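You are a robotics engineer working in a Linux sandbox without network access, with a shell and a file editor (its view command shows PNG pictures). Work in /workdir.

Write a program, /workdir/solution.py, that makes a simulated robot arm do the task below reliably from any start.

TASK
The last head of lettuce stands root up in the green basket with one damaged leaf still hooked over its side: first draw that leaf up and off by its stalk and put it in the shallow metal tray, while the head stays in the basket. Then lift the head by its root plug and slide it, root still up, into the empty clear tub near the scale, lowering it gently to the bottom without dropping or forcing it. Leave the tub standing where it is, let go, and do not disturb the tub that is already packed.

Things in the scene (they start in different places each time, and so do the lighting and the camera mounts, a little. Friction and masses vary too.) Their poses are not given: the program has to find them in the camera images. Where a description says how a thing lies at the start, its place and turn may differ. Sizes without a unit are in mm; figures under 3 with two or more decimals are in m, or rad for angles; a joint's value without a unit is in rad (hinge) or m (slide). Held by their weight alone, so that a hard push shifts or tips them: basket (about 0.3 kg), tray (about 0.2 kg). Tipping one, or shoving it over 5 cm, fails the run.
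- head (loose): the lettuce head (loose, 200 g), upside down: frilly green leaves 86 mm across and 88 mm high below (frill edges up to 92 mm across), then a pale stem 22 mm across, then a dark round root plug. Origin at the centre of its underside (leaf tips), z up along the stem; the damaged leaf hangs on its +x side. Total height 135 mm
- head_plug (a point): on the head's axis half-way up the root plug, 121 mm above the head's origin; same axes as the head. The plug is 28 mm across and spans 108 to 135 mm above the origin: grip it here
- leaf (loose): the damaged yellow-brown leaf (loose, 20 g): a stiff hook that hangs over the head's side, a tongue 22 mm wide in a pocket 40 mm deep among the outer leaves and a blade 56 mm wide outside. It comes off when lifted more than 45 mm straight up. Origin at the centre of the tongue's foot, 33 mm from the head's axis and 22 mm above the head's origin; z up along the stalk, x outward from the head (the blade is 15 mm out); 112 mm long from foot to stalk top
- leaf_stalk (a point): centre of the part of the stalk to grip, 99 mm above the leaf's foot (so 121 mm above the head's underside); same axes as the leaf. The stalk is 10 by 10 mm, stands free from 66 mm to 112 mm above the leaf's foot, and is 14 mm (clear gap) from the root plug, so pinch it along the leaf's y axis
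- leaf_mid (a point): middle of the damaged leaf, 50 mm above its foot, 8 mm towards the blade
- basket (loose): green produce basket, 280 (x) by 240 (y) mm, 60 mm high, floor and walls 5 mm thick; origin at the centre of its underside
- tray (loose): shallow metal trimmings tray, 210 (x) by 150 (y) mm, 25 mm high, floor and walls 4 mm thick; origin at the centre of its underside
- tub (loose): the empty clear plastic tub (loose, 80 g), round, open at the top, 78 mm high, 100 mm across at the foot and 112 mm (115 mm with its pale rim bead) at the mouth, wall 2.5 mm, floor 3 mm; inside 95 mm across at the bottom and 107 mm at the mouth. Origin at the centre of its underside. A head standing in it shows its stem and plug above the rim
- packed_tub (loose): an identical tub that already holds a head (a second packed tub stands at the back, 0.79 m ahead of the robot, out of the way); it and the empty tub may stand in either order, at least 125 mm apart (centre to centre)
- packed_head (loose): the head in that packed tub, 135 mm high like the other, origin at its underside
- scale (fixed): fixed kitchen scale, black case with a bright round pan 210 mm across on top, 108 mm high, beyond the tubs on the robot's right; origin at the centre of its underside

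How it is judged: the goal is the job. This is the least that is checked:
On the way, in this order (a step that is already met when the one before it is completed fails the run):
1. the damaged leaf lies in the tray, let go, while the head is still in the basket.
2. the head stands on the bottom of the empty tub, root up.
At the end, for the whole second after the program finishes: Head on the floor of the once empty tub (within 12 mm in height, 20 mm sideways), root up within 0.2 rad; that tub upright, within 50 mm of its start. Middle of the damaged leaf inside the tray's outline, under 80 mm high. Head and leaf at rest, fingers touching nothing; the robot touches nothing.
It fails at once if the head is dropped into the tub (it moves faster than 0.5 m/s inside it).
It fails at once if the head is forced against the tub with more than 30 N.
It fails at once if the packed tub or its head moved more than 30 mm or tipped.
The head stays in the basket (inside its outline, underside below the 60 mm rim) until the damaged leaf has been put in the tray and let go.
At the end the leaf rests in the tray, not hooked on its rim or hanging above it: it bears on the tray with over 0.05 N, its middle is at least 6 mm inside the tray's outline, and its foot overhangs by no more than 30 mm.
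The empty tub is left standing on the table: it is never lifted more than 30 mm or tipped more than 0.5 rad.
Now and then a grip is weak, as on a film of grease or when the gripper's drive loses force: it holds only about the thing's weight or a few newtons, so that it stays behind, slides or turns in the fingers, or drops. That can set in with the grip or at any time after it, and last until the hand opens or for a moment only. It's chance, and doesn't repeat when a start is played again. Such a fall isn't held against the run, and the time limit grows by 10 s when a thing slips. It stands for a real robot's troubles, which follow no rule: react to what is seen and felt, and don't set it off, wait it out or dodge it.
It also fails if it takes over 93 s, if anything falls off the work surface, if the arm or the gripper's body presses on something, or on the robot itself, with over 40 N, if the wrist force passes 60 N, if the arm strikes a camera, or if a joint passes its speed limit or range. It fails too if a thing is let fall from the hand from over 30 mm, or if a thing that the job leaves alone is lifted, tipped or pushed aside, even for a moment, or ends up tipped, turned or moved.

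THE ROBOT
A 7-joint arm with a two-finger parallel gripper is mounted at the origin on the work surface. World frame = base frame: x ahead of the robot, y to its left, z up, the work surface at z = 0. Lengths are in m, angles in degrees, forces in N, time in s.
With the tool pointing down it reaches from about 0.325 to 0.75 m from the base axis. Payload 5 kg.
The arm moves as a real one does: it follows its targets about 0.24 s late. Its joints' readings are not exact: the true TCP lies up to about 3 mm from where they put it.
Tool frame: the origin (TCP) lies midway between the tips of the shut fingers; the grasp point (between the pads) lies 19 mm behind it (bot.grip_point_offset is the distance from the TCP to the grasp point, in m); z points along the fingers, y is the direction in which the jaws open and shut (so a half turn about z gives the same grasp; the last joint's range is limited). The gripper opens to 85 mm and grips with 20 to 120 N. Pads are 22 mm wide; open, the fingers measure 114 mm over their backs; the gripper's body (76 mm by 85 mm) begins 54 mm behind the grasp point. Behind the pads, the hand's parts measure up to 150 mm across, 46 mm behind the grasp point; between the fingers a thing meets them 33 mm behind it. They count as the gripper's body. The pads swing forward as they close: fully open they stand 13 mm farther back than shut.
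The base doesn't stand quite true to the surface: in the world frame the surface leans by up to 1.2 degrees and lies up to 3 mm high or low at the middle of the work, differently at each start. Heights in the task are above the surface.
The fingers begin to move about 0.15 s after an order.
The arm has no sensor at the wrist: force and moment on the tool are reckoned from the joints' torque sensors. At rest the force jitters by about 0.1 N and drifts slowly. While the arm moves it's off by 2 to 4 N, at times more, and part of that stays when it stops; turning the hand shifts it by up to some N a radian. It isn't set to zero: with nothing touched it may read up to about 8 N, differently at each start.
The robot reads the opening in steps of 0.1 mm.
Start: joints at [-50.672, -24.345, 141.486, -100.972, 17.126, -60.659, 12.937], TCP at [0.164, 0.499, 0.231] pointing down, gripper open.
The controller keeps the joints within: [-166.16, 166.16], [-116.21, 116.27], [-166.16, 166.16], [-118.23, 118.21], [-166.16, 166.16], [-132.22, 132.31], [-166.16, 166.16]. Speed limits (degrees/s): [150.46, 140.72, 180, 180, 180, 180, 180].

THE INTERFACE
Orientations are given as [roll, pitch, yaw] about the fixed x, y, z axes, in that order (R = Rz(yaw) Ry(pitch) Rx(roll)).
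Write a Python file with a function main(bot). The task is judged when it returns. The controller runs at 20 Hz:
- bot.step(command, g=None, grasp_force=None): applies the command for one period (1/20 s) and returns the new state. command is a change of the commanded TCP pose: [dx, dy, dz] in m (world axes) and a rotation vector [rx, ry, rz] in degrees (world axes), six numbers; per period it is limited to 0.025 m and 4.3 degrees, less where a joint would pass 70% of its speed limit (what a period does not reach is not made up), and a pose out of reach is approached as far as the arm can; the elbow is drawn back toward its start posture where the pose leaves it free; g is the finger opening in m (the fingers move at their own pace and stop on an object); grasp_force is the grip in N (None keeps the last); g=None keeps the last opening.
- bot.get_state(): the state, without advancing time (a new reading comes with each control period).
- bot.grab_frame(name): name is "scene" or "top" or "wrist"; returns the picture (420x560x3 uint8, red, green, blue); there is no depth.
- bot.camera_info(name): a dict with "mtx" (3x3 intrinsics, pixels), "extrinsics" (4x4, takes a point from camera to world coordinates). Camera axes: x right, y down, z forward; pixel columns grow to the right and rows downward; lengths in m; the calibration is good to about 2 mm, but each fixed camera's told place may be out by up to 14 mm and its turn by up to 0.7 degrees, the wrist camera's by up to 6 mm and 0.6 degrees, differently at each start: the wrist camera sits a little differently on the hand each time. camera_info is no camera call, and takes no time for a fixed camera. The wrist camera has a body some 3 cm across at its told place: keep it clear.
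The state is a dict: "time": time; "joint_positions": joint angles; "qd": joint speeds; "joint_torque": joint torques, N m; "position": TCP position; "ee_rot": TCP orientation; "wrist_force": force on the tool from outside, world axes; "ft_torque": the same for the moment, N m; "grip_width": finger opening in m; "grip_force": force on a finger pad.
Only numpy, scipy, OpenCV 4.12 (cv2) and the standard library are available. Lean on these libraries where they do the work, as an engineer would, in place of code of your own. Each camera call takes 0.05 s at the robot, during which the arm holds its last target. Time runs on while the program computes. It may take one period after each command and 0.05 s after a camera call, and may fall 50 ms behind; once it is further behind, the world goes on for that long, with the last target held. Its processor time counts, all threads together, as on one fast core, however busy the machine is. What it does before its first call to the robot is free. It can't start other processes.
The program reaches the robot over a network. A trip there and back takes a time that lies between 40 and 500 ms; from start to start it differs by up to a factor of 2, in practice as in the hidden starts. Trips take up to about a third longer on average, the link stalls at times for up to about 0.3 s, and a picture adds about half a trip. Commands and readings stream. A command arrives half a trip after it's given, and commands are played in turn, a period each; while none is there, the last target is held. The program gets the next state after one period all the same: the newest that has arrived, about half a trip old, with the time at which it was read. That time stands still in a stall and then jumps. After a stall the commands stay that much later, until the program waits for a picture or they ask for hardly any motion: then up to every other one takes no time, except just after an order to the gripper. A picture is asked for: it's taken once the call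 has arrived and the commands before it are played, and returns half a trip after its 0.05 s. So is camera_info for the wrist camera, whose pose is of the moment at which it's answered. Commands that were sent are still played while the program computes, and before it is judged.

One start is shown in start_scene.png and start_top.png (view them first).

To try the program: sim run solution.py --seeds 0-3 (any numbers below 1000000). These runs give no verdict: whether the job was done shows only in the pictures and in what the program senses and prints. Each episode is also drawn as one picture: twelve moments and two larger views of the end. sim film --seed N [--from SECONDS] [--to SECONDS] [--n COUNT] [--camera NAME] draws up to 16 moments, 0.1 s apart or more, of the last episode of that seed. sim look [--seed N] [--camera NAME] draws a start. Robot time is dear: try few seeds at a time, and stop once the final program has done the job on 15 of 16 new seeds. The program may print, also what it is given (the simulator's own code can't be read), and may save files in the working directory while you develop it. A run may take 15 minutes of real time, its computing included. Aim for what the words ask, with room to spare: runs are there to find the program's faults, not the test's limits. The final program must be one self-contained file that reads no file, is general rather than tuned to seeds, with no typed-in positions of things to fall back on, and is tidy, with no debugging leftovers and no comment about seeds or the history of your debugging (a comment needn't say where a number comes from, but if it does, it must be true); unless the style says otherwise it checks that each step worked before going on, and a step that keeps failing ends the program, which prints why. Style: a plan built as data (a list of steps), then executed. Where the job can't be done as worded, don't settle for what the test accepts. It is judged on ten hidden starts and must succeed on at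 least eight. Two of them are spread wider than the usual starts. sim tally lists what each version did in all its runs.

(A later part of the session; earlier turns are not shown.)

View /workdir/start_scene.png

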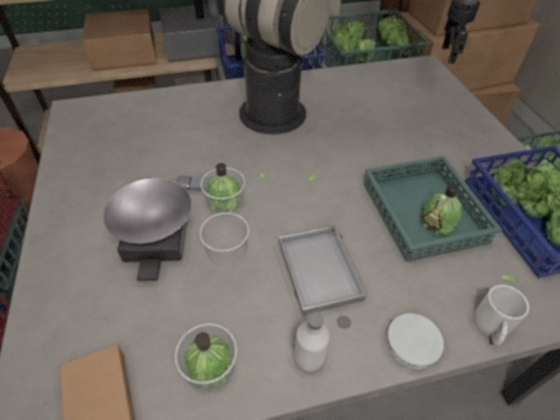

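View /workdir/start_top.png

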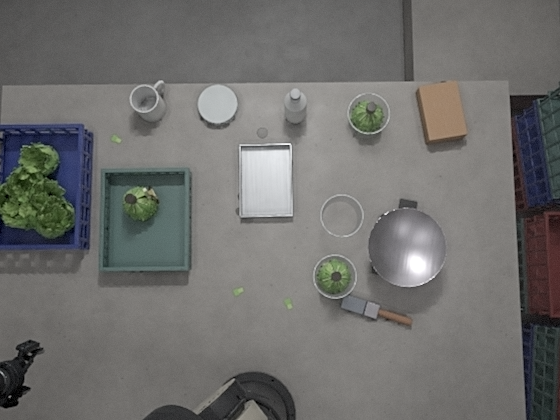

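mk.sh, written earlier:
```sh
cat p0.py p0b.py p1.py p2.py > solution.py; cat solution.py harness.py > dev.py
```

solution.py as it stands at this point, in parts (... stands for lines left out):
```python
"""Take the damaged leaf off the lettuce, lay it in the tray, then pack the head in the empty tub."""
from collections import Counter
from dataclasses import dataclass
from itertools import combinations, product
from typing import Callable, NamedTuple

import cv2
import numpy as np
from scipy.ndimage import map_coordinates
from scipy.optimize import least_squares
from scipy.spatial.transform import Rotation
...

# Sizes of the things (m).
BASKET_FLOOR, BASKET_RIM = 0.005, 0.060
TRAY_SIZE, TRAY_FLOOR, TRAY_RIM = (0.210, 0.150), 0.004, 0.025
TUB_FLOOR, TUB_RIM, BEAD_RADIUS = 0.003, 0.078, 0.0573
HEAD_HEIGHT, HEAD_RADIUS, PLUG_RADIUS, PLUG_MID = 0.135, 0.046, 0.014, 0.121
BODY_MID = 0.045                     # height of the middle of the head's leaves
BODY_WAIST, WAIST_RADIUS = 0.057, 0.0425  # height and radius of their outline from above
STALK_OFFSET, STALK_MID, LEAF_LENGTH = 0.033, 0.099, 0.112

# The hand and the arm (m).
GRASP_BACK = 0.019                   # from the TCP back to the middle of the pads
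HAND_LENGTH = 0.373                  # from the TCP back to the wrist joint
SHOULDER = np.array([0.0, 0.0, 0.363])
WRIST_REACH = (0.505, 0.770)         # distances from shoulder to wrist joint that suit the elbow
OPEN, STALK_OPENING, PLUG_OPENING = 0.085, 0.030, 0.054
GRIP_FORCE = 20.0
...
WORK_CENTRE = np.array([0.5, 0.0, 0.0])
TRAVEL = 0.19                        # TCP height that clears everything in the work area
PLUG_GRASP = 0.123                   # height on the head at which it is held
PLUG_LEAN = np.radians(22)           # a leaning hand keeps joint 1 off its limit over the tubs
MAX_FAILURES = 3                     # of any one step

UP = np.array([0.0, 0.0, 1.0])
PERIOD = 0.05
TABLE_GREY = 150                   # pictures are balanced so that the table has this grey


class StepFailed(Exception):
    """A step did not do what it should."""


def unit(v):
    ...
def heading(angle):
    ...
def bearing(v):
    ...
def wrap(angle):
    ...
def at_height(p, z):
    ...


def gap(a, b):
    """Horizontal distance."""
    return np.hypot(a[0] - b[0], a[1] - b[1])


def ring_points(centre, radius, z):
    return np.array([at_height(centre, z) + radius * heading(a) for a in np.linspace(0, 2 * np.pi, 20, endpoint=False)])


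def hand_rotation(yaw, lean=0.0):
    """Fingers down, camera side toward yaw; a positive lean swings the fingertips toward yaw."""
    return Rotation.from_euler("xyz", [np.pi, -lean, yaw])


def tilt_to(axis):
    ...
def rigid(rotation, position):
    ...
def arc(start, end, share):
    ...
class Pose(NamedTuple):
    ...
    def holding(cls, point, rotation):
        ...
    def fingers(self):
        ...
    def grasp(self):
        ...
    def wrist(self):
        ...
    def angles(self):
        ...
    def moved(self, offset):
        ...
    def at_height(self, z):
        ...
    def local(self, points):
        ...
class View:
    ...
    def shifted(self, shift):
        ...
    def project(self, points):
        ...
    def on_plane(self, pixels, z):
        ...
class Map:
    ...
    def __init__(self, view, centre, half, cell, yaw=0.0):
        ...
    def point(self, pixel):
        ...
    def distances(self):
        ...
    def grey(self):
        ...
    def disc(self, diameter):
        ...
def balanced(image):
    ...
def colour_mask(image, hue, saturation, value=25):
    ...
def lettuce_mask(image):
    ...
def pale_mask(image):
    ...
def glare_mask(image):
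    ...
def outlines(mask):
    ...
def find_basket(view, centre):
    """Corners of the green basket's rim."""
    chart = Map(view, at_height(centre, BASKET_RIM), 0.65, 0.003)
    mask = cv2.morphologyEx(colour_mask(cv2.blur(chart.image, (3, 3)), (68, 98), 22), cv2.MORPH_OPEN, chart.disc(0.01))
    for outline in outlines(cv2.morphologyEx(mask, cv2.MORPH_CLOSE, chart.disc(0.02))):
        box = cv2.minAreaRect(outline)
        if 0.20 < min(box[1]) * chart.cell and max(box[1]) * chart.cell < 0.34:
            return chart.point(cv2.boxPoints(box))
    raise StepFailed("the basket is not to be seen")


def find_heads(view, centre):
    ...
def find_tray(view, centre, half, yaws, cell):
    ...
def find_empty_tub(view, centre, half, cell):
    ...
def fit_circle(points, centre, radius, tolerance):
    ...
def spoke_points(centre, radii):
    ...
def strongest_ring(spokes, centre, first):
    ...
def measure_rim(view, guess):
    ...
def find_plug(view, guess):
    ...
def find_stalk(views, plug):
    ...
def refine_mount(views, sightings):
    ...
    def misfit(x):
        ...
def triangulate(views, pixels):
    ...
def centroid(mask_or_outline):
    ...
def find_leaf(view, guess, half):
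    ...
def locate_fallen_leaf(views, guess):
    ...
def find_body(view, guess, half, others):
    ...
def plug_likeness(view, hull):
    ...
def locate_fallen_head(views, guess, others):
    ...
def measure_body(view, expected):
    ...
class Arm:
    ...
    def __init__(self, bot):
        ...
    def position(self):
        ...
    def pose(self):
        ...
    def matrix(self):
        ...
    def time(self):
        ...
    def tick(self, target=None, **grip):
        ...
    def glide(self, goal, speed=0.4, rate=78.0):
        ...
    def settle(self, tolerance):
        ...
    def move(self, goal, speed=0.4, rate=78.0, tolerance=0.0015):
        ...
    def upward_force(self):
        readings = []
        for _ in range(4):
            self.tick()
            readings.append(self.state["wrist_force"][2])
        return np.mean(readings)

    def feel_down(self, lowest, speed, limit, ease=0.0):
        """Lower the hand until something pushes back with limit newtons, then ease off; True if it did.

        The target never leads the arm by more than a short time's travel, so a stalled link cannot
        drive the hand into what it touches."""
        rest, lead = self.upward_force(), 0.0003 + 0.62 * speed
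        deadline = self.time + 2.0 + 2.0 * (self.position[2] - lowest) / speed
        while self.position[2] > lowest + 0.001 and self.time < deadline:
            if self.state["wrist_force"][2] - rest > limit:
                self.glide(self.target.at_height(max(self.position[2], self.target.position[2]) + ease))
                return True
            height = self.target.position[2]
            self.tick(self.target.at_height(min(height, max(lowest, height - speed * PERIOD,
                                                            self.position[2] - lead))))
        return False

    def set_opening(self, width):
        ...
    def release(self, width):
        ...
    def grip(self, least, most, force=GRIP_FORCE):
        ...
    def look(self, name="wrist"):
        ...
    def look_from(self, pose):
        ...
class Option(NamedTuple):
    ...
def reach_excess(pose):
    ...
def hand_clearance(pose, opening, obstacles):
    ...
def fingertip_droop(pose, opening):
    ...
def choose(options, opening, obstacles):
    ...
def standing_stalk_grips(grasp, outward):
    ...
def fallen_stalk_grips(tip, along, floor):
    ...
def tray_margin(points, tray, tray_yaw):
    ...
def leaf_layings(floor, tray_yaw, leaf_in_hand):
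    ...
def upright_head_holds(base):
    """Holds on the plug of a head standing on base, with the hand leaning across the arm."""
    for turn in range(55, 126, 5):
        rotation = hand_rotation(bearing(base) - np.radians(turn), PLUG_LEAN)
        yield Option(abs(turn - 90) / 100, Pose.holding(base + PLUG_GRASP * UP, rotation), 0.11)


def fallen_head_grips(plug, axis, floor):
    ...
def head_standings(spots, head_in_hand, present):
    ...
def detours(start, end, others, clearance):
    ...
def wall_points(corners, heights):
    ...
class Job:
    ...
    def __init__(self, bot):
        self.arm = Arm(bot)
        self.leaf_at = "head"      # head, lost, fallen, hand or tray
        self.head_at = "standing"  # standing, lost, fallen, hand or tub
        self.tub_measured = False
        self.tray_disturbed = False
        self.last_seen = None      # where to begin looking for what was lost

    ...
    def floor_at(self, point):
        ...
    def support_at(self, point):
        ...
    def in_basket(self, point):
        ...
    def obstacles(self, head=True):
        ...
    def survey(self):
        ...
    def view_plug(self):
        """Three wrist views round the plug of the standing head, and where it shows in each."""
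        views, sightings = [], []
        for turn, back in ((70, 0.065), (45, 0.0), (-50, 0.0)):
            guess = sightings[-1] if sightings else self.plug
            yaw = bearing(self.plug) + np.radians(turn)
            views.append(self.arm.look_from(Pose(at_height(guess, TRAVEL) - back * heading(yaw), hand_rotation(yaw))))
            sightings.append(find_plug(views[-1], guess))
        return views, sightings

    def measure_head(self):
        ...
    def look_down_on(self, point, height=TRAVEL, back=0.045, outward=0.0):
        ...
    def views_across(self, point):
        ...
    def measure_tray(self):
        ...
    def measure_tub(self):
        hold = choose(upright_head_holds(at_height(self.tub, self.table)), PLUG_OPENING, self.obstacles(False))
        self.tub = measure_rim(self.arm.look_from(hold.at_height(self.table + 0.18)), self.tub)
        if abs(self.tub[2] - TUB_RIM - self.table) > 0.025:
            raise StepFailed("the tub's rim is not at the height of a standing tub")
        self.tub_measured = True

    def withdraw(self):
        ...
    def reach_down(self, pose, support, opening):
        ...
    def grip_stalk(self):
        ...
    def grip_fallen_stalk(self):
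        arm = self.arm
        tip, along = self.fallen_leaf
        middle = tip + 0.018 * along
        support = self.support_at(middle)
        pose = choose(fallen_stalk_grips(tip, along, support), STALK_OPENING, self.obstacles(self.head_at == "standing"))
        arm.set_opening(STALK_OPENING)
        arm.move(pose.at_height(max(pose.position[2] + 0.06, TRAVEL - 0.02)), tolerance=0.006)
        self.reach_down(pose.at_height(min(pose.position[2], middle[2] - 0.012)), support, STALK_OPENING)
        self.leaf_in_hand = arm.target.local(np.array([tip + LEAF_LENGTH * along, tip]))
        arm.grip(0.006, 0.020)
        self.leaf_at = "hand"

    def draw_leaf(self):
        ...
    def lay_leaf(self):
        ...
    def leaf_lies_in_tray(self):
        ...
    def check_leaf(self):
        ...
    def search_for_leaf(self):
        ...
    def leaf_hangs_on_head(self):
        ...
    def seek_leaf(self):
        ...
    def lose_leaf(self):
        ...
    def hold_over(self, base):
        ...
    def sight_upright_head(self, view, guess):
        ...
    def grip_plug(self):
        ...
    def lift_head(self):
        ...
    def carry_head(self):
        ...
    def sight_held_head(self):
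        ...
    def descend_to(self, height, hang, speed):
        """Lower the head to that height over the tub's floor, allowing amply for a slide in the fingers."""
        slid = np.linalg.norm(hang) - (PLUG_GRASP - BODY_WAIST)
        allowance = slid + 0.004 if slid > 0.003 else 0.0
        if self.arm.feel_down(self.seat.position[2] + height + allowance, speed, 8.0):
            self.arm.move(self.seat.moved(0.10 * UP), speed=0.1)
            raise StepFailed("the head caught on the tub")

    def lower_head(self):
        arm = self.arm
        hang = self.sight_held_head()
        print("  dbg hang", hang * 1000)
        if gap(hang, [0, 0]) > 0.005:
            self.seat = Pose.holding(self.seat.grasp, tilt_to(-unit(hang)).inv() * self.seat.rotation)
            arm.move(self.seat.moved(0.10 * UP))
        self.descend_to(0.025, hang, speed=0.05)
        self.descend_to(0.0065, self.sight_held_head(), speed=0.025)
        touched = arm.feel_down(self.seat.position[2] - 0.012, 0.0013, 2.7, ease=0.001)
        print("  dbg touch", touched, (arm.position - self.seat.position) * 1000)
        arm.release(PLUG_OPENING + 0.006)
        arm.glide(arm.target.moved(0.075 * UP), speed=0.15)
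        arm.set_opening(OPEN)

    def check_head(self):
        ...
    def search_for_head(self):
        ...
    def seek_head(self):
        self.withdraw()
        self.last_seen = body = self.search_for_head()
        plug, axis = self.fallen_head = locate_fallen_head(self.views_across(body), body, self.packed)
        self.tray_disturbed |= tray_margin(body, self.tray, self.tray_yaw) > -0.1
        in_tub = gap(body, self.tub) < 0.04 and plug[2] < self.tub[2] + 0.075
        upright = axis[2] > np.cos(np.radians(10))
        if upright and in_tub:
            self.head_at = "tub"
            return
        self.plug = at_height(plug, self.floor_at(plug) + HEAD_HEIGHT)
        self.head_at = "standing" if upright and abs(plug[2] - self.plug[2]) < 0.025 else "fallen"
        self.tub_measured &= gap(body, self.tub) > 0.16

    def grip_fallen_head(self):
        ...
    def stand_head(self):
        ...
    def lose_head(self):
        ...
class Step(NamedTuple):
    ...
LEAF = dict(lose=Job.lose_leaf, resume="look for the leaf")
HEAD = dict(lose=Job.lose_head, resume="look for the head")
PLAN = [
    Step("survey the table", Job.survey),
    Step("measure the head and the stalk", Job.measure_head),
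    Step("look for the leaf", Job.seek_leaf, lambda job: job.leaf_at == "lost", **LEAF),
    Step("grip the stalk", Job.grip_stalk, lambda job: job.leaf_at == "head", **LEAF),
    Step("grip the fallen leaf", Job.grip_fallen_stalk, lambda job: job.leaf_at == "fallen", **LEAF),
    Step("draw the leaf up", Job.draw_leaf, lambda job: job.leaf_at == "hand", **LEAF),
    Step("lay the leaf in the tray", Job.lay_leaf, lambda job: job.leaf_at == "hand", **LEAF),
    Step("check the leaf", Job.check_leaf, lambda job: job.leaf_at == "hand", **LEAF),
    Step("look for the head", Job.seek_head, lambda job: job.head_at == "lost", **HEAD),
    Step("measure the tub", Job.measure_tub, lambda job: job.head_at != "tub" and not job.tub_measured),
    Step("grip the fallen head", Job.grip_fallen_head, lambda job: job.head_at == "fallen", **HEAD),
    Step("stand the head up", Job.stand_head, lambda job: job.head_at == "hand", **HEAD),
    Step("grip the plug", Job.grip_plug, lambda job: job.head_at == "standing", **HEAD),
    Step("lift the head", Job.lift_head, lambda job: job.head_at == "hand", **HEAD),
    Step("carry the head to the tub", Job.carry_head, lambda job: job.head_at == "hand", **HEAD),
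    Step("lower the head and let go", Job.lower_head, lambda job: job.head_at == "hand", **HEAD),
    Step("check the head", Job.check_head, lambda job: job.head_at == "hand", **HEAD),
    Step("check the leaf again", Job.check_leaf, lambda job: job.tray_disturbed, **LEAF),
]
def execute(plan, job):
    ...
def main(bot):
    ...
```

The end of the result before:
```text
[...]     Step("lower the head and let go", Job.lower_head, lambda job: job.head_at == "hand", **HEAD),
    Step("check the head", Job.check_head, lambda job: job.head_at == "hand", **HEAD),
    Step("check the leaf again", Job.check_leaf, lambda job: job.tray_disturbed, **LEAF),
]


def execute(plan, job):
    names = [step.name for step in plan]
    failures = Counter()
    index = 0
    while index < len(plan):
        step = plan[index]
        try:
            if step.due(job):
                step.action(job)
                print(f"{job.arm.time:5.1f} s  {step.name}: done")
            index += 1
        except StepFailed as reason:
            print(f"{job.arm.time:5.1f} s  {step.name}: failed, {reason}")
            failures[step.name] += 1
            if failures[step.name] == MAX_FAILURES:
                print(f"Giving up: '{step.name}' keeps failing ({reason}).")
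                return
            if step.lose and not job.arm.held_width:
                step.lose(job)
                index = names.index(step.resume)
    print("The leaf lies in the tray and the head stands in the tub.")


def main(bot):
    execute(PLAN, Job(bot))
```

```bash
cd /workdir && cat t7.py; OMP_NUM_THREADS=1 python t7.py; cat show.py; sim tally | tail -30
```

```text
from solution import *
import pickle,glob,os
np.set_printoptions(precision=1,suppress=True,linewidth=200)
for f in sorted(glob.glob('d/r_*'),key=os.path.getmtime):
    log,views,d=pickle.load(open(f,'rb')); o=[]
    for w in views[4:]:
        wd=[x[2]['grip_width'] for x in log if x[2]['time']<=w[0]+.06][-1:]; H=w[4]
        if wd and .025<wd[0]<.03:
            g=H[:3,3]-.019*H[:3,2]
            try: o.append((measure_body(View(balanced(w[1]),*w[2:4]),g-.066*UP)-g)*1e3)
            except StepFailed: o.append('X')
    if o: print(f,*o)
d/r_649_98.pkl [ -0.4  -0.6 -65. ] [ -0.7  -0.3 -67.6] [ -1.3   0.5 -68.6]
d/r_420_307.pkl [ -0.1  -1.1 -63.9] [ -1.1   0.8 -69.6] [ -1.4   1.1 -69.3]
d/r_546_283.pkl [ -1.   -1.5 -64.7]
d/r_543_185.pkl [  0.1   0.2 -63.6]
d/r_359_264.pkl [  0.9  -1.3 -70.1] [  2.   -1.8 -71.2]
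d/r_505_232.pkl [ -2.1  -2.3 -63.3] [ -2.4  -2.2 -63.1]
d/r_606_123.pkl [ -2.2  -2.3 -65.7] [ -2.5  -1.6 -67.9]
d/r_554_265.pkl [ -1.9  -0.1 -69.6] [ -2.3   0.1 -71. ]
d/r_584_194.pkl [  0.8  -3.  -70.3] [ -0.1   0.1 -69.2]
d/r_478_310.pkl [ -0.8  -0.3 -70.8] [ -0.4   0.2 -74.3]
d/r_513_156.pkl [  1.4  -0.7 -66.6] [  1.7  -0.6 -67.1]
d/r_637_247.pkl [ -0.   -0.5 -69.5] [ -0.   -0.6 -70.8]
d/r_471_142.pkl [ -0.7  -2.8 -65.4] [ -0.8  -2.8 -65.5]
d/r_497_285.pkl [ -0.2  -2.2 -65.5] [ -0.2  -2.3 -66.9]
d/r_550_251.pkl [ -0.   -0.6 -64.1] [ -0.6   0.1 -66.5]
d/r_452_88.pkl [ -2.2  -3.8 -69.1] [ -2.9  -3.7 -71.2]
d/r_465_167.pkl [  0.7  -1.3 -68.5] [  0.1  -0.5 -70.8]
d/r_538_269.pkl [ -2.6   0.5 -71. ] [ -2.5   0.9 -72.2]
d/r_464_285.pkl [ -1.1  -1.6 -68.5] [ -1.   -1.6 -69.1]
import pickle,sys,cv2,numpy as np
np.set_printoptions(precision=1,suppress=True,linewidth=200)
log,views,d=pickle.load(open(sys.argv[1],'rb'))
if len(sys.argv)>2:
    for t,r,s in [x for x in log if float(sys.argv[2])<=x[2]['time']<=float(sys.argv[3])][::int(sys.argv[4])]:
        print('%.2f'%s['time'],t*1e3,(s['position']-t)*1e3,s['wrist_force'],'w %.1f f %.1f'%(s['grip_width']*1e3,s['grip_force']),s['joint_positions'].round())
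else:
    im=[cv2.putText(v[1][...,::-1].copy(),'%d %.1f'%(i,v[0]),(5,20),0,.7,(0,0,255),2) for i,v in enumerate(views)][1:]
    while len(im)%4: im.append(im[0]*0)
    cv2.imwrite('m.png',np.vstack([np.hstack(im[i:i+4]) for i in range(0,len(im),4)]))
version 1, probe.py: 1 runs, on seeds 0; peak wrist force 0 N, highest fall 0 mm, largest shift of a thing to be left alone 0 mm
version 2, probe.py: 3 runs, on seeds 0-2; peak wrist force 2 N, highest fall 0 mm, largest shift of a thing to be left alone 0 mm
version 3, dev.py: 2 runs, on seeds 0-1; peak wrist force 18 N, highest fall 2 mm, largest shift of a thing to be left alone 0 mm
version 4, probe.py: 1 runs, on seeds 2; peak wrist force 1 N, highest fall 0 mm, largest shift of a thing to be left alone 0 mm
version 5, dev.py: 3 runs, on seeds 0-2; peak wrist force 17 N, highest fall 35 mm, largest shift of a thing to be left alone 0 mm
version 6, probe.py: 5 runs, on seeds 3-7; peak wrist force 4 N, highest fall 82 mm, largest shift of a thing to be left alone 0 mm
version 7, dev.py: 6 runs, on seeds 3,8-12; peak wrist force 16 N, highest fall 2 mm, largest shift of a thing to be left alone 0 mm
version 8, ih.py: 4 runs, on seeds 9,13-15; peak wrist force 15 N, highest fall 71 mm, largest shift of a thing to be left alone 40 mm
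version 9, il.py: 4 runs, on seeds 16-19; peak wrist force 65 N, highest fall 83 mm, largest shift of a thing to be left alone 0 mm
version 10, il.py: 3 runs, on seeds 16,20-21; peak wrist force 37 N, highest fall 75 mm, largest shift of a thing to be left alone 0 mm
version 11, ih.py: 3 runs, on seeds 22-24; peak wrist force 30 N, highest fall 82 mm, largest shift of a thing to be left alone 0 mm
The program as it stands hasn't run.
```

```bash
cd /workdir && python - <<'E'
import re
def sub(f,*pairs):
    s=open(f).read()
    for a,b in pairs:
        assert s.count(a)==1,(f,a,s.count(a))
        s=s.replace(a,b)
    open(f,'w').write(s)
sub('p0.py',
("BODY_WAIST, WAIST_RADIUS = 0.057, 0.0425  # height and radius of their outline from above",
 "BODY_WAIST = 0.0545                  # height of their outline as seen from above\nWAIST_RADIUS = 0.0425                # and its radius"),
("TABLE_GREY = 150                   #","TABLE_GREY = 150                     #"),
("import combinations, product","import combinations, cycle, product"),
("""def ring_points(centre, radius, z):
    return np.array([at_height(centre, z) + radius * heading(a) for a in np.linspace(0, 2 * np.pi, 20, endpoint=False)])
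""","""def ring_points(centre, radius, z):
    angles = np.linspace(0, 2 * np.pi, 20, endpoint=False)
    return np.array([at_height(centre, z) + radius * heading(angle) for angle in angles])
"""),
("""    mask = cv2.morphologyEx(colour_mask(cv2.blur(chart.image, (3, 3)), (68, 98), 22), cv2.MORPH_OPEN, chart.disc(0.01))
""","""    mask = colour_mask(cv2.blur(chart.image, (3, 3)), (68, 98), 22)
    mask = cv2.morphologyEx(mask, cv2.MORPH_OPEN, chart.disc(0.01))
"""))
s=open('p0c.py').read(); open('p0c.py','w').write(re.sub(r'.*"  dbg.*\n','',s))
sub('p1.py',
('''limit, ease=0.0):
        """Lower the hand until something pushes back with limit newtons, then ease off; True if it did.

        The target never leads the arm by more than a short time's travel, so a stalled link cannot
        drive the hand into what it touches."""''',
'''limit, ease=0.0, opening=None):
        """Lower the hand until something pushes back with limit newtons; True if it did.

        On contact the hand at once eases off and, if an opening is given, starts to open. The target
        never leads the arm by more than a short time's travel, so a stalled link cannot drive the
        hand into what it touches."""'''),
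("""            if self.state["wrist_force"][2] - rest > limit:
                self.glide(self.target.at_height(max(self.position[2], self.target.position[2]) + ease))
                return True
            height = self.target.position[2]
""","""            height = self.target.position[2]
            if self.state["wrist_force"][2] - rest > limit:
                self.tick(self.target.at_height(max(self.position[2], height) + ease), g=opening)
                return True
"""))
s=open('p2.py').read(); open('p2.py','w').write(re.sub(r'.*"  dbg.*\n','',s))
sub('p2.py',
("""        slid = np.linalg.norm(hang) - (PLUG_GRASP - BODY_WAIST)
        allowance = slid + 0.004 if slid > 0.003 else 0.0
        if self.arm.feel_down(self.seat.position[2] + height + allowance, speed, 8.0):
""","""        slid = max(0.0, np.linalg.norm(hang) - (PLUG_GRASP - BODY_WAIST))
        if self.arm.feel_down(self.seat.position[2] + height + 1.4 * slid, speed, 8.0):
"""),
("""        self.descend_to(0.0065, self.sight_held_head(), speed=0.025)
        touched = arm.feel_down(self.seat.position[2] - 0.012, 0.0013, 2.7, ease=0.001)
        arm.release(PLUG_OPENING + 0.006)
""","""        self.descend_to(0.0045, self.sight_held_head(), speed=0.025)
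        opening = PLUG_OPENING + 0.006
        # Head and tub are stiff, so the last stretch is a creep. In a weak grip the head slides
        # instead of pushing back; it then stands on the bottom by the end of the stroke.
        arm.feel_down(self.seat.position[2] - 0.010, 0.001, 2.7, ease=0.001, opening=opening)
        arm.release(opening)
"""),
("plug[2] < self.tub[2] + 0.075","plug[2] < self.tub[2] + 0.067"),
("""        views, sightings = [], []
        for turn, back""","""        views, sightings, shift = [], [], next(self.view_shifts)
        for turn, back"""),
("np.radians(turn)\n            views.append(self.arm.look_from(Pose(at_height(guess, TRAVEL) - back * heading(yaw), hand_rotation(yaw))))",
 "np.radians(turn + shift)\n            position = at_height(guess, TRAVEL) - back * heading(yaw)\n            views.append(self.arm.look_from(Pose(position, hand_rotation(yaw))))"),
("""        self.leaf_at = "head"      # head, lost, fallen, hand or tray
        self.head_at = "standing"  # standing, lost, fallen, hand or tub
        self.tub_measured = False
        self.tray_disturbed = False
        self.last_seen = None      # where to begin looking for what was lost
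""","""        self.table = 0.0                            # height of the work surface
        self.basket = None                          # corners of its rim
        self.tray = self.tray_yaw = None
        self.tub = None                             # centre of its rim
        self.packed = []                            # the heads that are already packed
        self.head_start = None
        self.plug = self.stalk = None               # their tops, while the head stands outside the tub
        self.leaf_at = "head"                       # head, lost, fallen, hand or tray
        self.head_at = "standing"                   # standing, lost, fallen, hand or tub
        self.leaf_in_hand = self.head_in_hand = None  # lower and upper end, in the tool frame
        self.fallen_leaf = self.fallen_head = None  # a point to grip and a direction
        self.last_seen = None                       # where to begin looking for what was lost
        self.seat = None                            # the pose that has the head on the tub's bottom
        self.tub_measured = self.tray_disturbed = False
        self.view_shifts = cycle((0, -20, 15))      # degrees; another look is taken from other sides
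"""),
("""        pose = choose(fallen_stalk_grips(tip, along, support), STALK_OPENING, self.obstacles(self.head_at == "standing"))
""","""        pose = choose(fallen_stalk_grips(tip, along, support), STALK_OPENING,
                      self.obstacles(self.head_at == "standing"))
"""),
("""        hold = choose(upright_head_holds(at_height(self.tub, self.table)), PLUG_OPENING, self.obstacles(False))
""","""        hold = self.hold_over(at_height(self.tub, self.table))
"""))
E
cat >> harness.py <<'E'

def _dbg():
    f0,s0,u0=Arm.feel_down,Job.sight_held_head,Job.sight_upright_head
    def fd(self,lowest,speed,*a,**k):
        t=self.time; r=f0(self,lowest,speed,*a,**k)
        if speed<.002: print('  dbg touch',r,round((self.position[2]-lowest-.010)*1e3,1),'took',round(self.time-t,1))
        return r
    def sh(self):
        r=s0(self); print('  dbg hang',r*1e3); return r
    def su(self,v,g):
        r=u0(self,v,g); print('  dbg upright',(r[0]-g)*1e3,round((r[1]-g[2]+HEAD_HEIGHT-BODY_WAIST)*1e3,1)); return r
    Arm.feel_down,Job.sight_held_head,Job.sight_upright_head=fd,sh,su
_dbg()
E
sh mk.sh; awk 'length>120' solution.py; python -m pyflakes solution.py 2>&1 | head; wc -l solution.py; sim run dev.py --seeds 21,25
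```

```text
1200 solution.py
seed 21: ran (46.38 s, 0.08 s of it while the program computed)
  peaks (forces smoothed over 0.04 s; joint_speed as a share of its limit): {'wrist_N': 16.7, 'joint_speed': 0.47}
  printed:
      0.4 s  survey the table: done
      8.0 s  measure the head and the stalk: done
     11.5 s  grip the stalk: done
     12.9 s  draw the leaf up: done
     20.3 s  lay the leaf in the tray: done
     22.1 s  check the leaf: done
     23.9 s  measure the tub: done
      dbg upright [-0.307  0.168  0.   ] 5.7
     29.0 s  grip the plug: done
     30.1 s  lift the head: done
     33.0 s  carry the head to the tub: done
      dbg hang [ -1.901  -1.83  -65.46 ]
      dbg hang [ -1.349  -1.773 -67.606]
      dbg touch True -0.2 took 5.6
     44.3 s  lower the head and let go: done
      dbg upright [ 0.742 -0.479  0.   ] 1.7
     45.0 s  check the head: done
    The leaf lies in the tray and the head stands in the tub.
    d/r_625_179.pkl qmin [-144.  -71.  124. -117.   -1.  -73.  -64.] qmax [-51. -18. 154. -67.  40. -43. 146.] {'table': np.float64(-0.005650750998969052), 'tub': array([ 0.609, -0.236,  0.077]), 'fallen_leaf': None, 'fallen_head': None}
seed 25: ran (52.26 s, 0.09 s of it while the program computed)
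  peaks (forces smoothed over 0.04 s; joint_speed as a share of its limit): {'wrist_N': 12.19, 'joint_speed': 0.39}
  printed:
      0.6 s  survey the table: done
      7.8 s  measure the head and the stalk: done
     11.9 s  grip the stalk: done
     13.3 s  draw the leaf up: done
     22.6 s  lay the leaf in the tray: done
     24.8 s  check the leaf: done
     27.0 s  measure the tub: done
      dbg upright [-2.494 -0.063  0.   ] 8.0
     33.1 s  grip the plug: done
     34.2 s  lift the head: done
     37.9 s  carry the head to the tub: done
      dbg hang [ -1.739  -0.72  -66.285]
      dbg hang [ -1.713  -1.043 -65.276]
      dbg touch True -0.2 took 5.6
     49.9 s  lower the head and let go: done
      dbg upright [1.365 1.457 0.   ] 3.5
     50.9 s  check the head: done
    The leaf lies in the tray and the head stands in the tub.
    d/r_411_282.pkl qmin [-141.  -80.  122. -114.   -3.  -70.  -55.] qmax [-51. -18. 154. -85.  39. -45. 139.] {'table': np.float64(-0.002902259346770265), 'tub': array([ 0.496, -0.232,  0.077]), 'fallen_leaf': None, 'fallen_head': None}
seed 21 drawn, picture: /workdir/pics/film_37_21.png
seed 25 drawn, picture: /workdir/pics/film_37_25.png
2 run
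```

View /workdir/pics/film_37_21.png

```bash
cd /workdir && python show.py d/r_625_179.pkl 41.5 43.8 1; OMP_NUM_THREADS=1 python - <<'E'
import re
s=open('solution.py').read()
names=set(re.findall(r'^\s*def (\w+)',s,re.M))|set(re.findall(r'\b[A-Z][A-Z_]{2,}\b',s))
print([n for n in names if len(re.findall(r'\b'+n+r'\b',s))<2])
E
```

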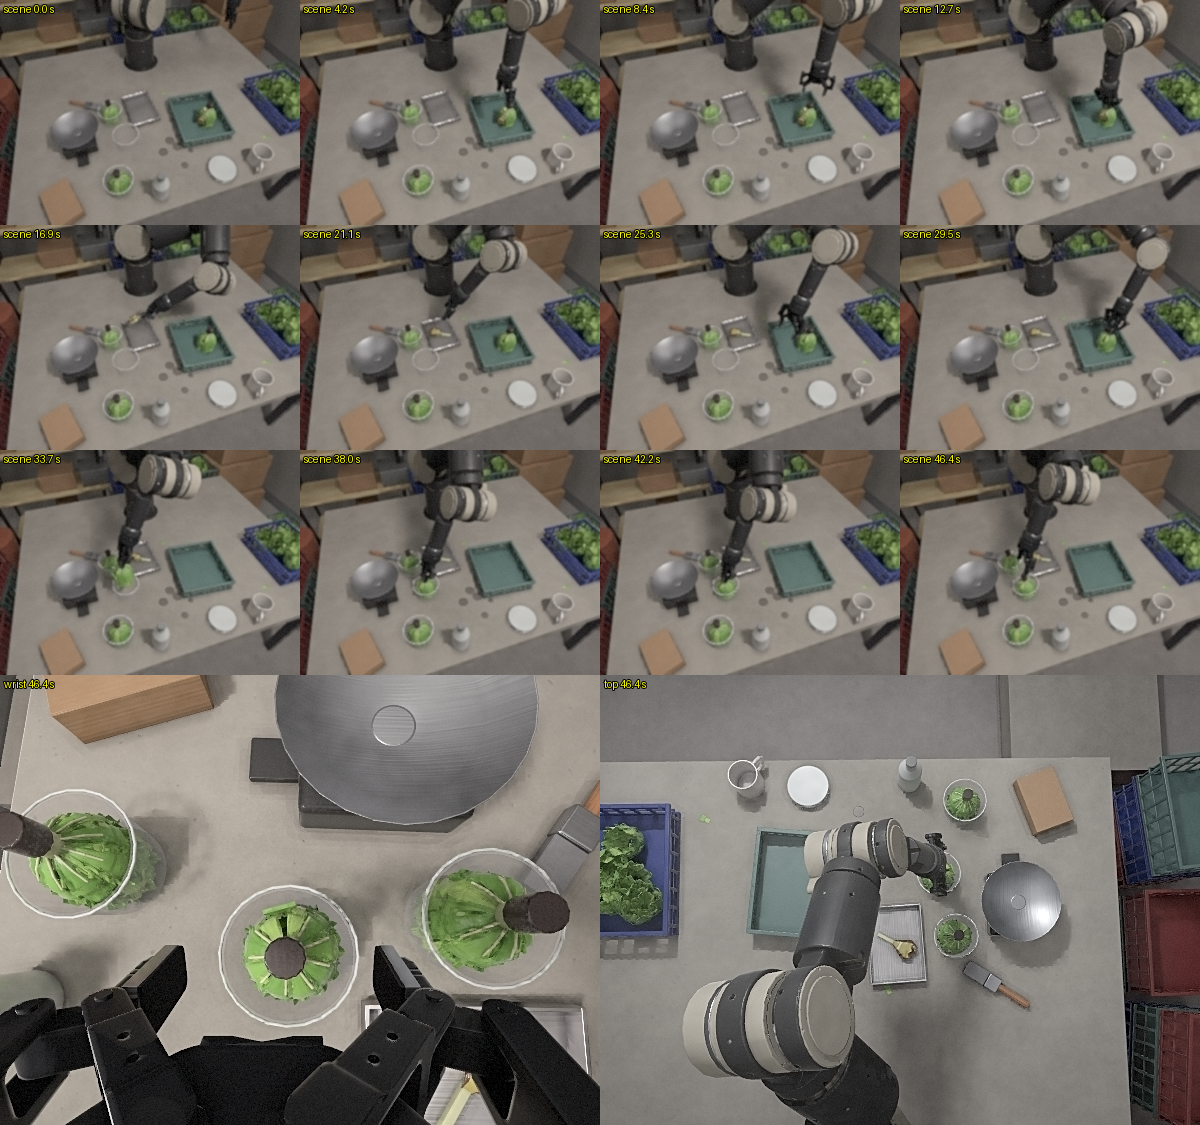

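```text
41.54 [ 609.6 -243.5  108. ] [0.1 0.4 0.7] [-3.2 -1.4 -0.6] w 27.3 f 19.9 [-144.  -53.  145.  -94.    8.  -43.   93.]
41.58 [ 609.6 -243.5  107.9] [0.1 0.4 0.7] [-3.1 -1.6 -0.7] w 27.3 f 19.9 [-144.  -53.  145.  -94.    8.  -43.   93.]
41.62 [ 609.6 -243.5  107.9] [0.1 0.5 0.7] [-3.1 -1.9 -0.8] w 27.3 f 19.9 [-144.  -53.  145.  -94.    8.  -43.   93.]
41.67 [ 609.6 -243.5  107.8] [0.1 0.5 0.7] [-3.5 -1.6 -0.6] w 27.3 f 19.9 [-144.  -53.  145.  -94.    8.  -43.   93.]
41.73 [ 609.6 -243.5  107.8] [0.1 0.4 0.7] [-3.7 -1.9 -0.7] w 27.3 f 19.9 [-144.  -53.  145.  -94.    8.  -43.   93.]
41.77 [ 609.6 -243.5  107.7] [0.1 0.5 0.7] [-3.7 -1.8 -1. ] w 27.3 f 19.9 [-144.  -53.  145.  -94.    8.  -43.   93.]
41.83 [ 609.6 -243.5  107.7] [0.1 0.5 0.7] [-3.4 -2.  -1.2] w 27.3 f 19.9 [-144.  -53.  145.  -94.    8.  -43.   93.]
41.87 [ 609.6 -243.5  107.6] [0.1 0.5 0.7] [-3.4 -1.9 -1. ] w 27.3 f 19.9 [-144.  -53.  145.  -94.    8.  -43.   93.]
41.92 [ 609.6 -243.5  107.6] [0.1 0.4 0.7] [-3.4 -1.7 -0.7] w 27.3 f 19.9 [-144.  -53.  145.  -94.    8.  -43.   93.]
41.98 [ 609.6 -243.5  107.5] [0.1 0.4 0.7] [-3.5 -1.6 -0.8] w 27.3 f 19.9 [-144.  -53.  145.  -94.    8.  -43.   93.]
42.03 [ 609.6 -243.5  107.5] [0.1 0.3 0.7] [-3.5 -1.8 -0.8] w 27.3 f 19.9 [-144.  -53.  145.  -94.    8.  -43.   93.]
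42.08 [ 609.6 -243.5  107.4] [0.1 0.3 0.7] [-3.4 -1.8 -0.4] w 27.3 f 19.9 [-144.  -53.  145.  -94.    8.  -43.   93.]
42.13 [ 609.6 -243.5  107.4] [0.  0.3 0.7] [-3.8 -1.4 -0.3] w 27.3 f 19.9 [-144.  -53.  145.  -94.    8.  -43.   93.]
42.17 [ 609.6 -243.5  107.3] [-0.   0.2  0.7] [-3.9 -1.7 -0.3] w 27.3 f 19.9 [-144.  -53.  145.  -94.    8.  -43.   93.]
42.24 [ 609.6 -243.5  107.3] [-0.   0.3  0.7] [-3.6 -1.3 -0.4] w 27.3 f 19.9 [-144.  -53.  145.  -94.    8.  -43.   93.]
42.28 [ 609.6 -243.5  107.2] [-0.   0.3  0.7] [-3.7 -1.4 -0.5] w 27.3 f 19.9 [-144.  -53.  145.  -94.    8.  -43.   93.]
42.33 [ 609.6 -243.5  107.2] [0.  0.3 0.7] [-3.7 -1.6 -0.6] w 27.3 f 19.9 [-144.  -53.  145.  -94.    8.  -43.   93.]
42.38 [ 609.6 -243.5  107.1] [0.  0.3 0.7] [-3.5 -1.4 -0.2] w 27.3 f 19.9 [-144.  -53.  145.  -94.    8.  -43.   93.]
42.43 [ 609.6 -243.5  107.1] [0.  0.3 0.7] [-3.6 -1.3 -0.2] w 27.3 f 19.9 [-144.  -53.  145.  -94.    8.  -43.   93.]
42.48 [ 609.6 -243.5  107. ] [0.  0.3 0.7] [-3.4 -1.2  0.1] w 27.3 f 19.9 [-144.  -53.  145.  -94.    8.  -43.   93.]
42.53 [ 609.6 -243.5  107. ] [0.1 0.3 0.7] [-3.1 -1.9 -0.4] w 27.3 f 19.9 [-144.  -53.  145.  -94.    8.  -43.   93.]
42.58 [ 609.6 -243.5  106.9] [0.1 0.3 0.7] [-3.5 -1.2  0.1] w 27.3 f 19.9 [-144.  -53.  145.  -94.    8.  -43.   93.]
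42.62 [ 609.6 -243.5  106.9] [0.  0.3 0.7] [-3.4 -1.9 -0.3] w 27.3 f 19.9 [-144.  -53.  145.  -94.    8.  -43.   93.]
42.65 [ 609.6 -243.5  106.8] [0.  0.3 0.7] [-3.2 -1.7 -0.3] w 27.3 f 19.9 [-144.  -53.  145.  -94.    8.  -43.   93.]
42.70 [ 609.6 -243.5  106.8] [-0.   0.2  0.7] [-3.1 -1.5 -0.5] w 27.3 f 19.9 [-144.  -53.  145.  -94.    8.  -43.   93.]
42.78 [ 609.6 -243.5  106.7] [-0.   0.2  0.7] [-3.7 -1.3 -0.5] w 27.3 f 19.9 [-144.  -53.  145.  -94.    8.  -43.   93.]
42.83 [ 609.6 -243.5  106.7] [0.  0.2 0.7] [-3.7 -1.3  0.6] w 27.3 f 19.9 [-144.  -53.  145.  -94.    8.  -43.   93.]
42.88 [ 609.6 -243.5  106.6] [0.  0.2 0.7] [-3.  -1.1  2.1] w 27.3 f 20.1 [-144.  -53.  145.  -94.    8.  -43.   93.]
42.93 [ 609.6 -243.5  108.3] [ 0.1  0.2 -1. ] [-3.2 -0.8  3.5] w 27.3 f 20.3 [-144.  -53.  145.  -94.    8.  -43.   93.]
42.98 [ 609.6 -243.5  108.3] [ 0.1  0.2 -1. ] [-3.6 -1.   3.8] w 27.3 f 20.4 [-144.  -53.  145.  -94.    8.  -43.   93.]
43.01 [ 609.6 -243.5  108.3] [ 0.1  0.2 -1. ] [-3.8 -0.8  4.7] w 27.3 f 20.5 [-144.  -53.  145.  -94.    8.  -43.   93.]
43.06 [ 609.6 -243.5  108.3] [ 0.1  0.2 -1. ] [-3.8 -0.8  5.8] w 27.3 f 20.6 [-144.  -53.  145.  -94.    8.  -43.   93.]
43.12 [ 609.6 -243.5  108.3] [ 0.1  0.2 -1.1] [-3.7 -0.4  7.2] w 27.3 f 20.8 [-144.  -53.  145.  -94.    8.  -43.   93.]
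43.17 [ 609.6 -243.5  108.3] [ 0.2  0.2 -1.1] [-3.4 -0.4  8.8] w 27.3 f 21.0 [-144.  -53.  145.  -94.    8.  -43.   93.]
43.23 [ 609.6 -243.5  108.3] [ 0.2  0.2 -1.1] [-3.2 -1.1  1.6] w 27.9 f 4.2 [-144.  -53.  145.  -94.    8.  -43.   93.]
43.28 [ 609.6 -243.5  108.3] [ 0.2  0.2 -1.1] [-4.  -1.8  0.6] w 35.7 f 0.0 [-144.  -53.  145.  -94.    8.  -43.   93.]
43.33 [ 609.6 -243.5  108.3] [ 0.1  0.2 -1.1] [-3.9 -2.   0.6] w 43.2 f 0.0 [-144.  -53.  145.  -94.    8.  -43.   93.]
43.38 [ 609.6 -243.5  108.3] [-0.1  0.2 -1. ] [-3.6 -1.9  0.1] w 49.4 f 0.0 [-144.  -53.  145.  -94.    8.  -43.   93.]
43.41 [ 609.6 -243.5  108.3] [-0.2  0.3 -0.9] [-3.3 -1.6  0.5] w 54.2 f 0.0 [-144.  -53.  145.  -94.    8.  -43.   93.]
43.46 [ 609.6 -243.5  108.3] [-0.3  0.3 -0.7] [-3.6 -1.6  0.3] w 59.7 f 0.0 [-144.  -53.  145.  -94.    8.  -43.   93.]
43.53 [ 609.6 -243.5  109. ] [-0.3  0.3 -1.2] [-3.4 -0.8  0.3] w 60.0 f 0.0 [-144.  -53.  145.  -94.    8.  -43.   93.]
43.57 [ 609.6 -243.5  111.2] [-0.3  0.3 -3.2] [-3.4 -0.3  0.3] w 60.0 f 0.0 [-144.  -53.  145.  -94.    8.  -43.   93.]
43.62 [ 609.6 -243.5  114.6] [-0.3  0.1 -6.4] [-3.  -0.1  0. ] w 60.0 f 0.0 [-144.  -53.  145.  -94.    8.  -43.   93.]
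43.67 [ 609.6 -243.5  119.3] [ -0.3   0.1 -11. ] [-2.8 -0.4  0.2] w 60.0 f 0.0 [-144.  -53.  145.  -94.    8.  -43.   93.]
43.73 [ 609.6 -243.5  125. ] [ -0.4   0.  -16.6] [-3.3 -0.3 -0.4] w 60.0 f 0.0 [-144.  -53.  145.  -94.    8.  -43.   93.]
43.77 [ 609.6 -243.5  131.5] [ -0.4  -0.  -23.1] [-3.1 -0.6 -0.5] w 60.0 f 0.0 [-144.  -53.  145.  -94.    8.  -43.   93.]
['WARP_FILL_OUTLIERS', 'WARP_INVERSE_MAP', 'CHAIN_APPROX_NONE', 'INTER_NEAREST', 'main', 'RETR_EXTERNAL', 'MORPH_TOPHAT', 'BORDER_REPLICATE', 'MORPH_ELLIPSE']
```

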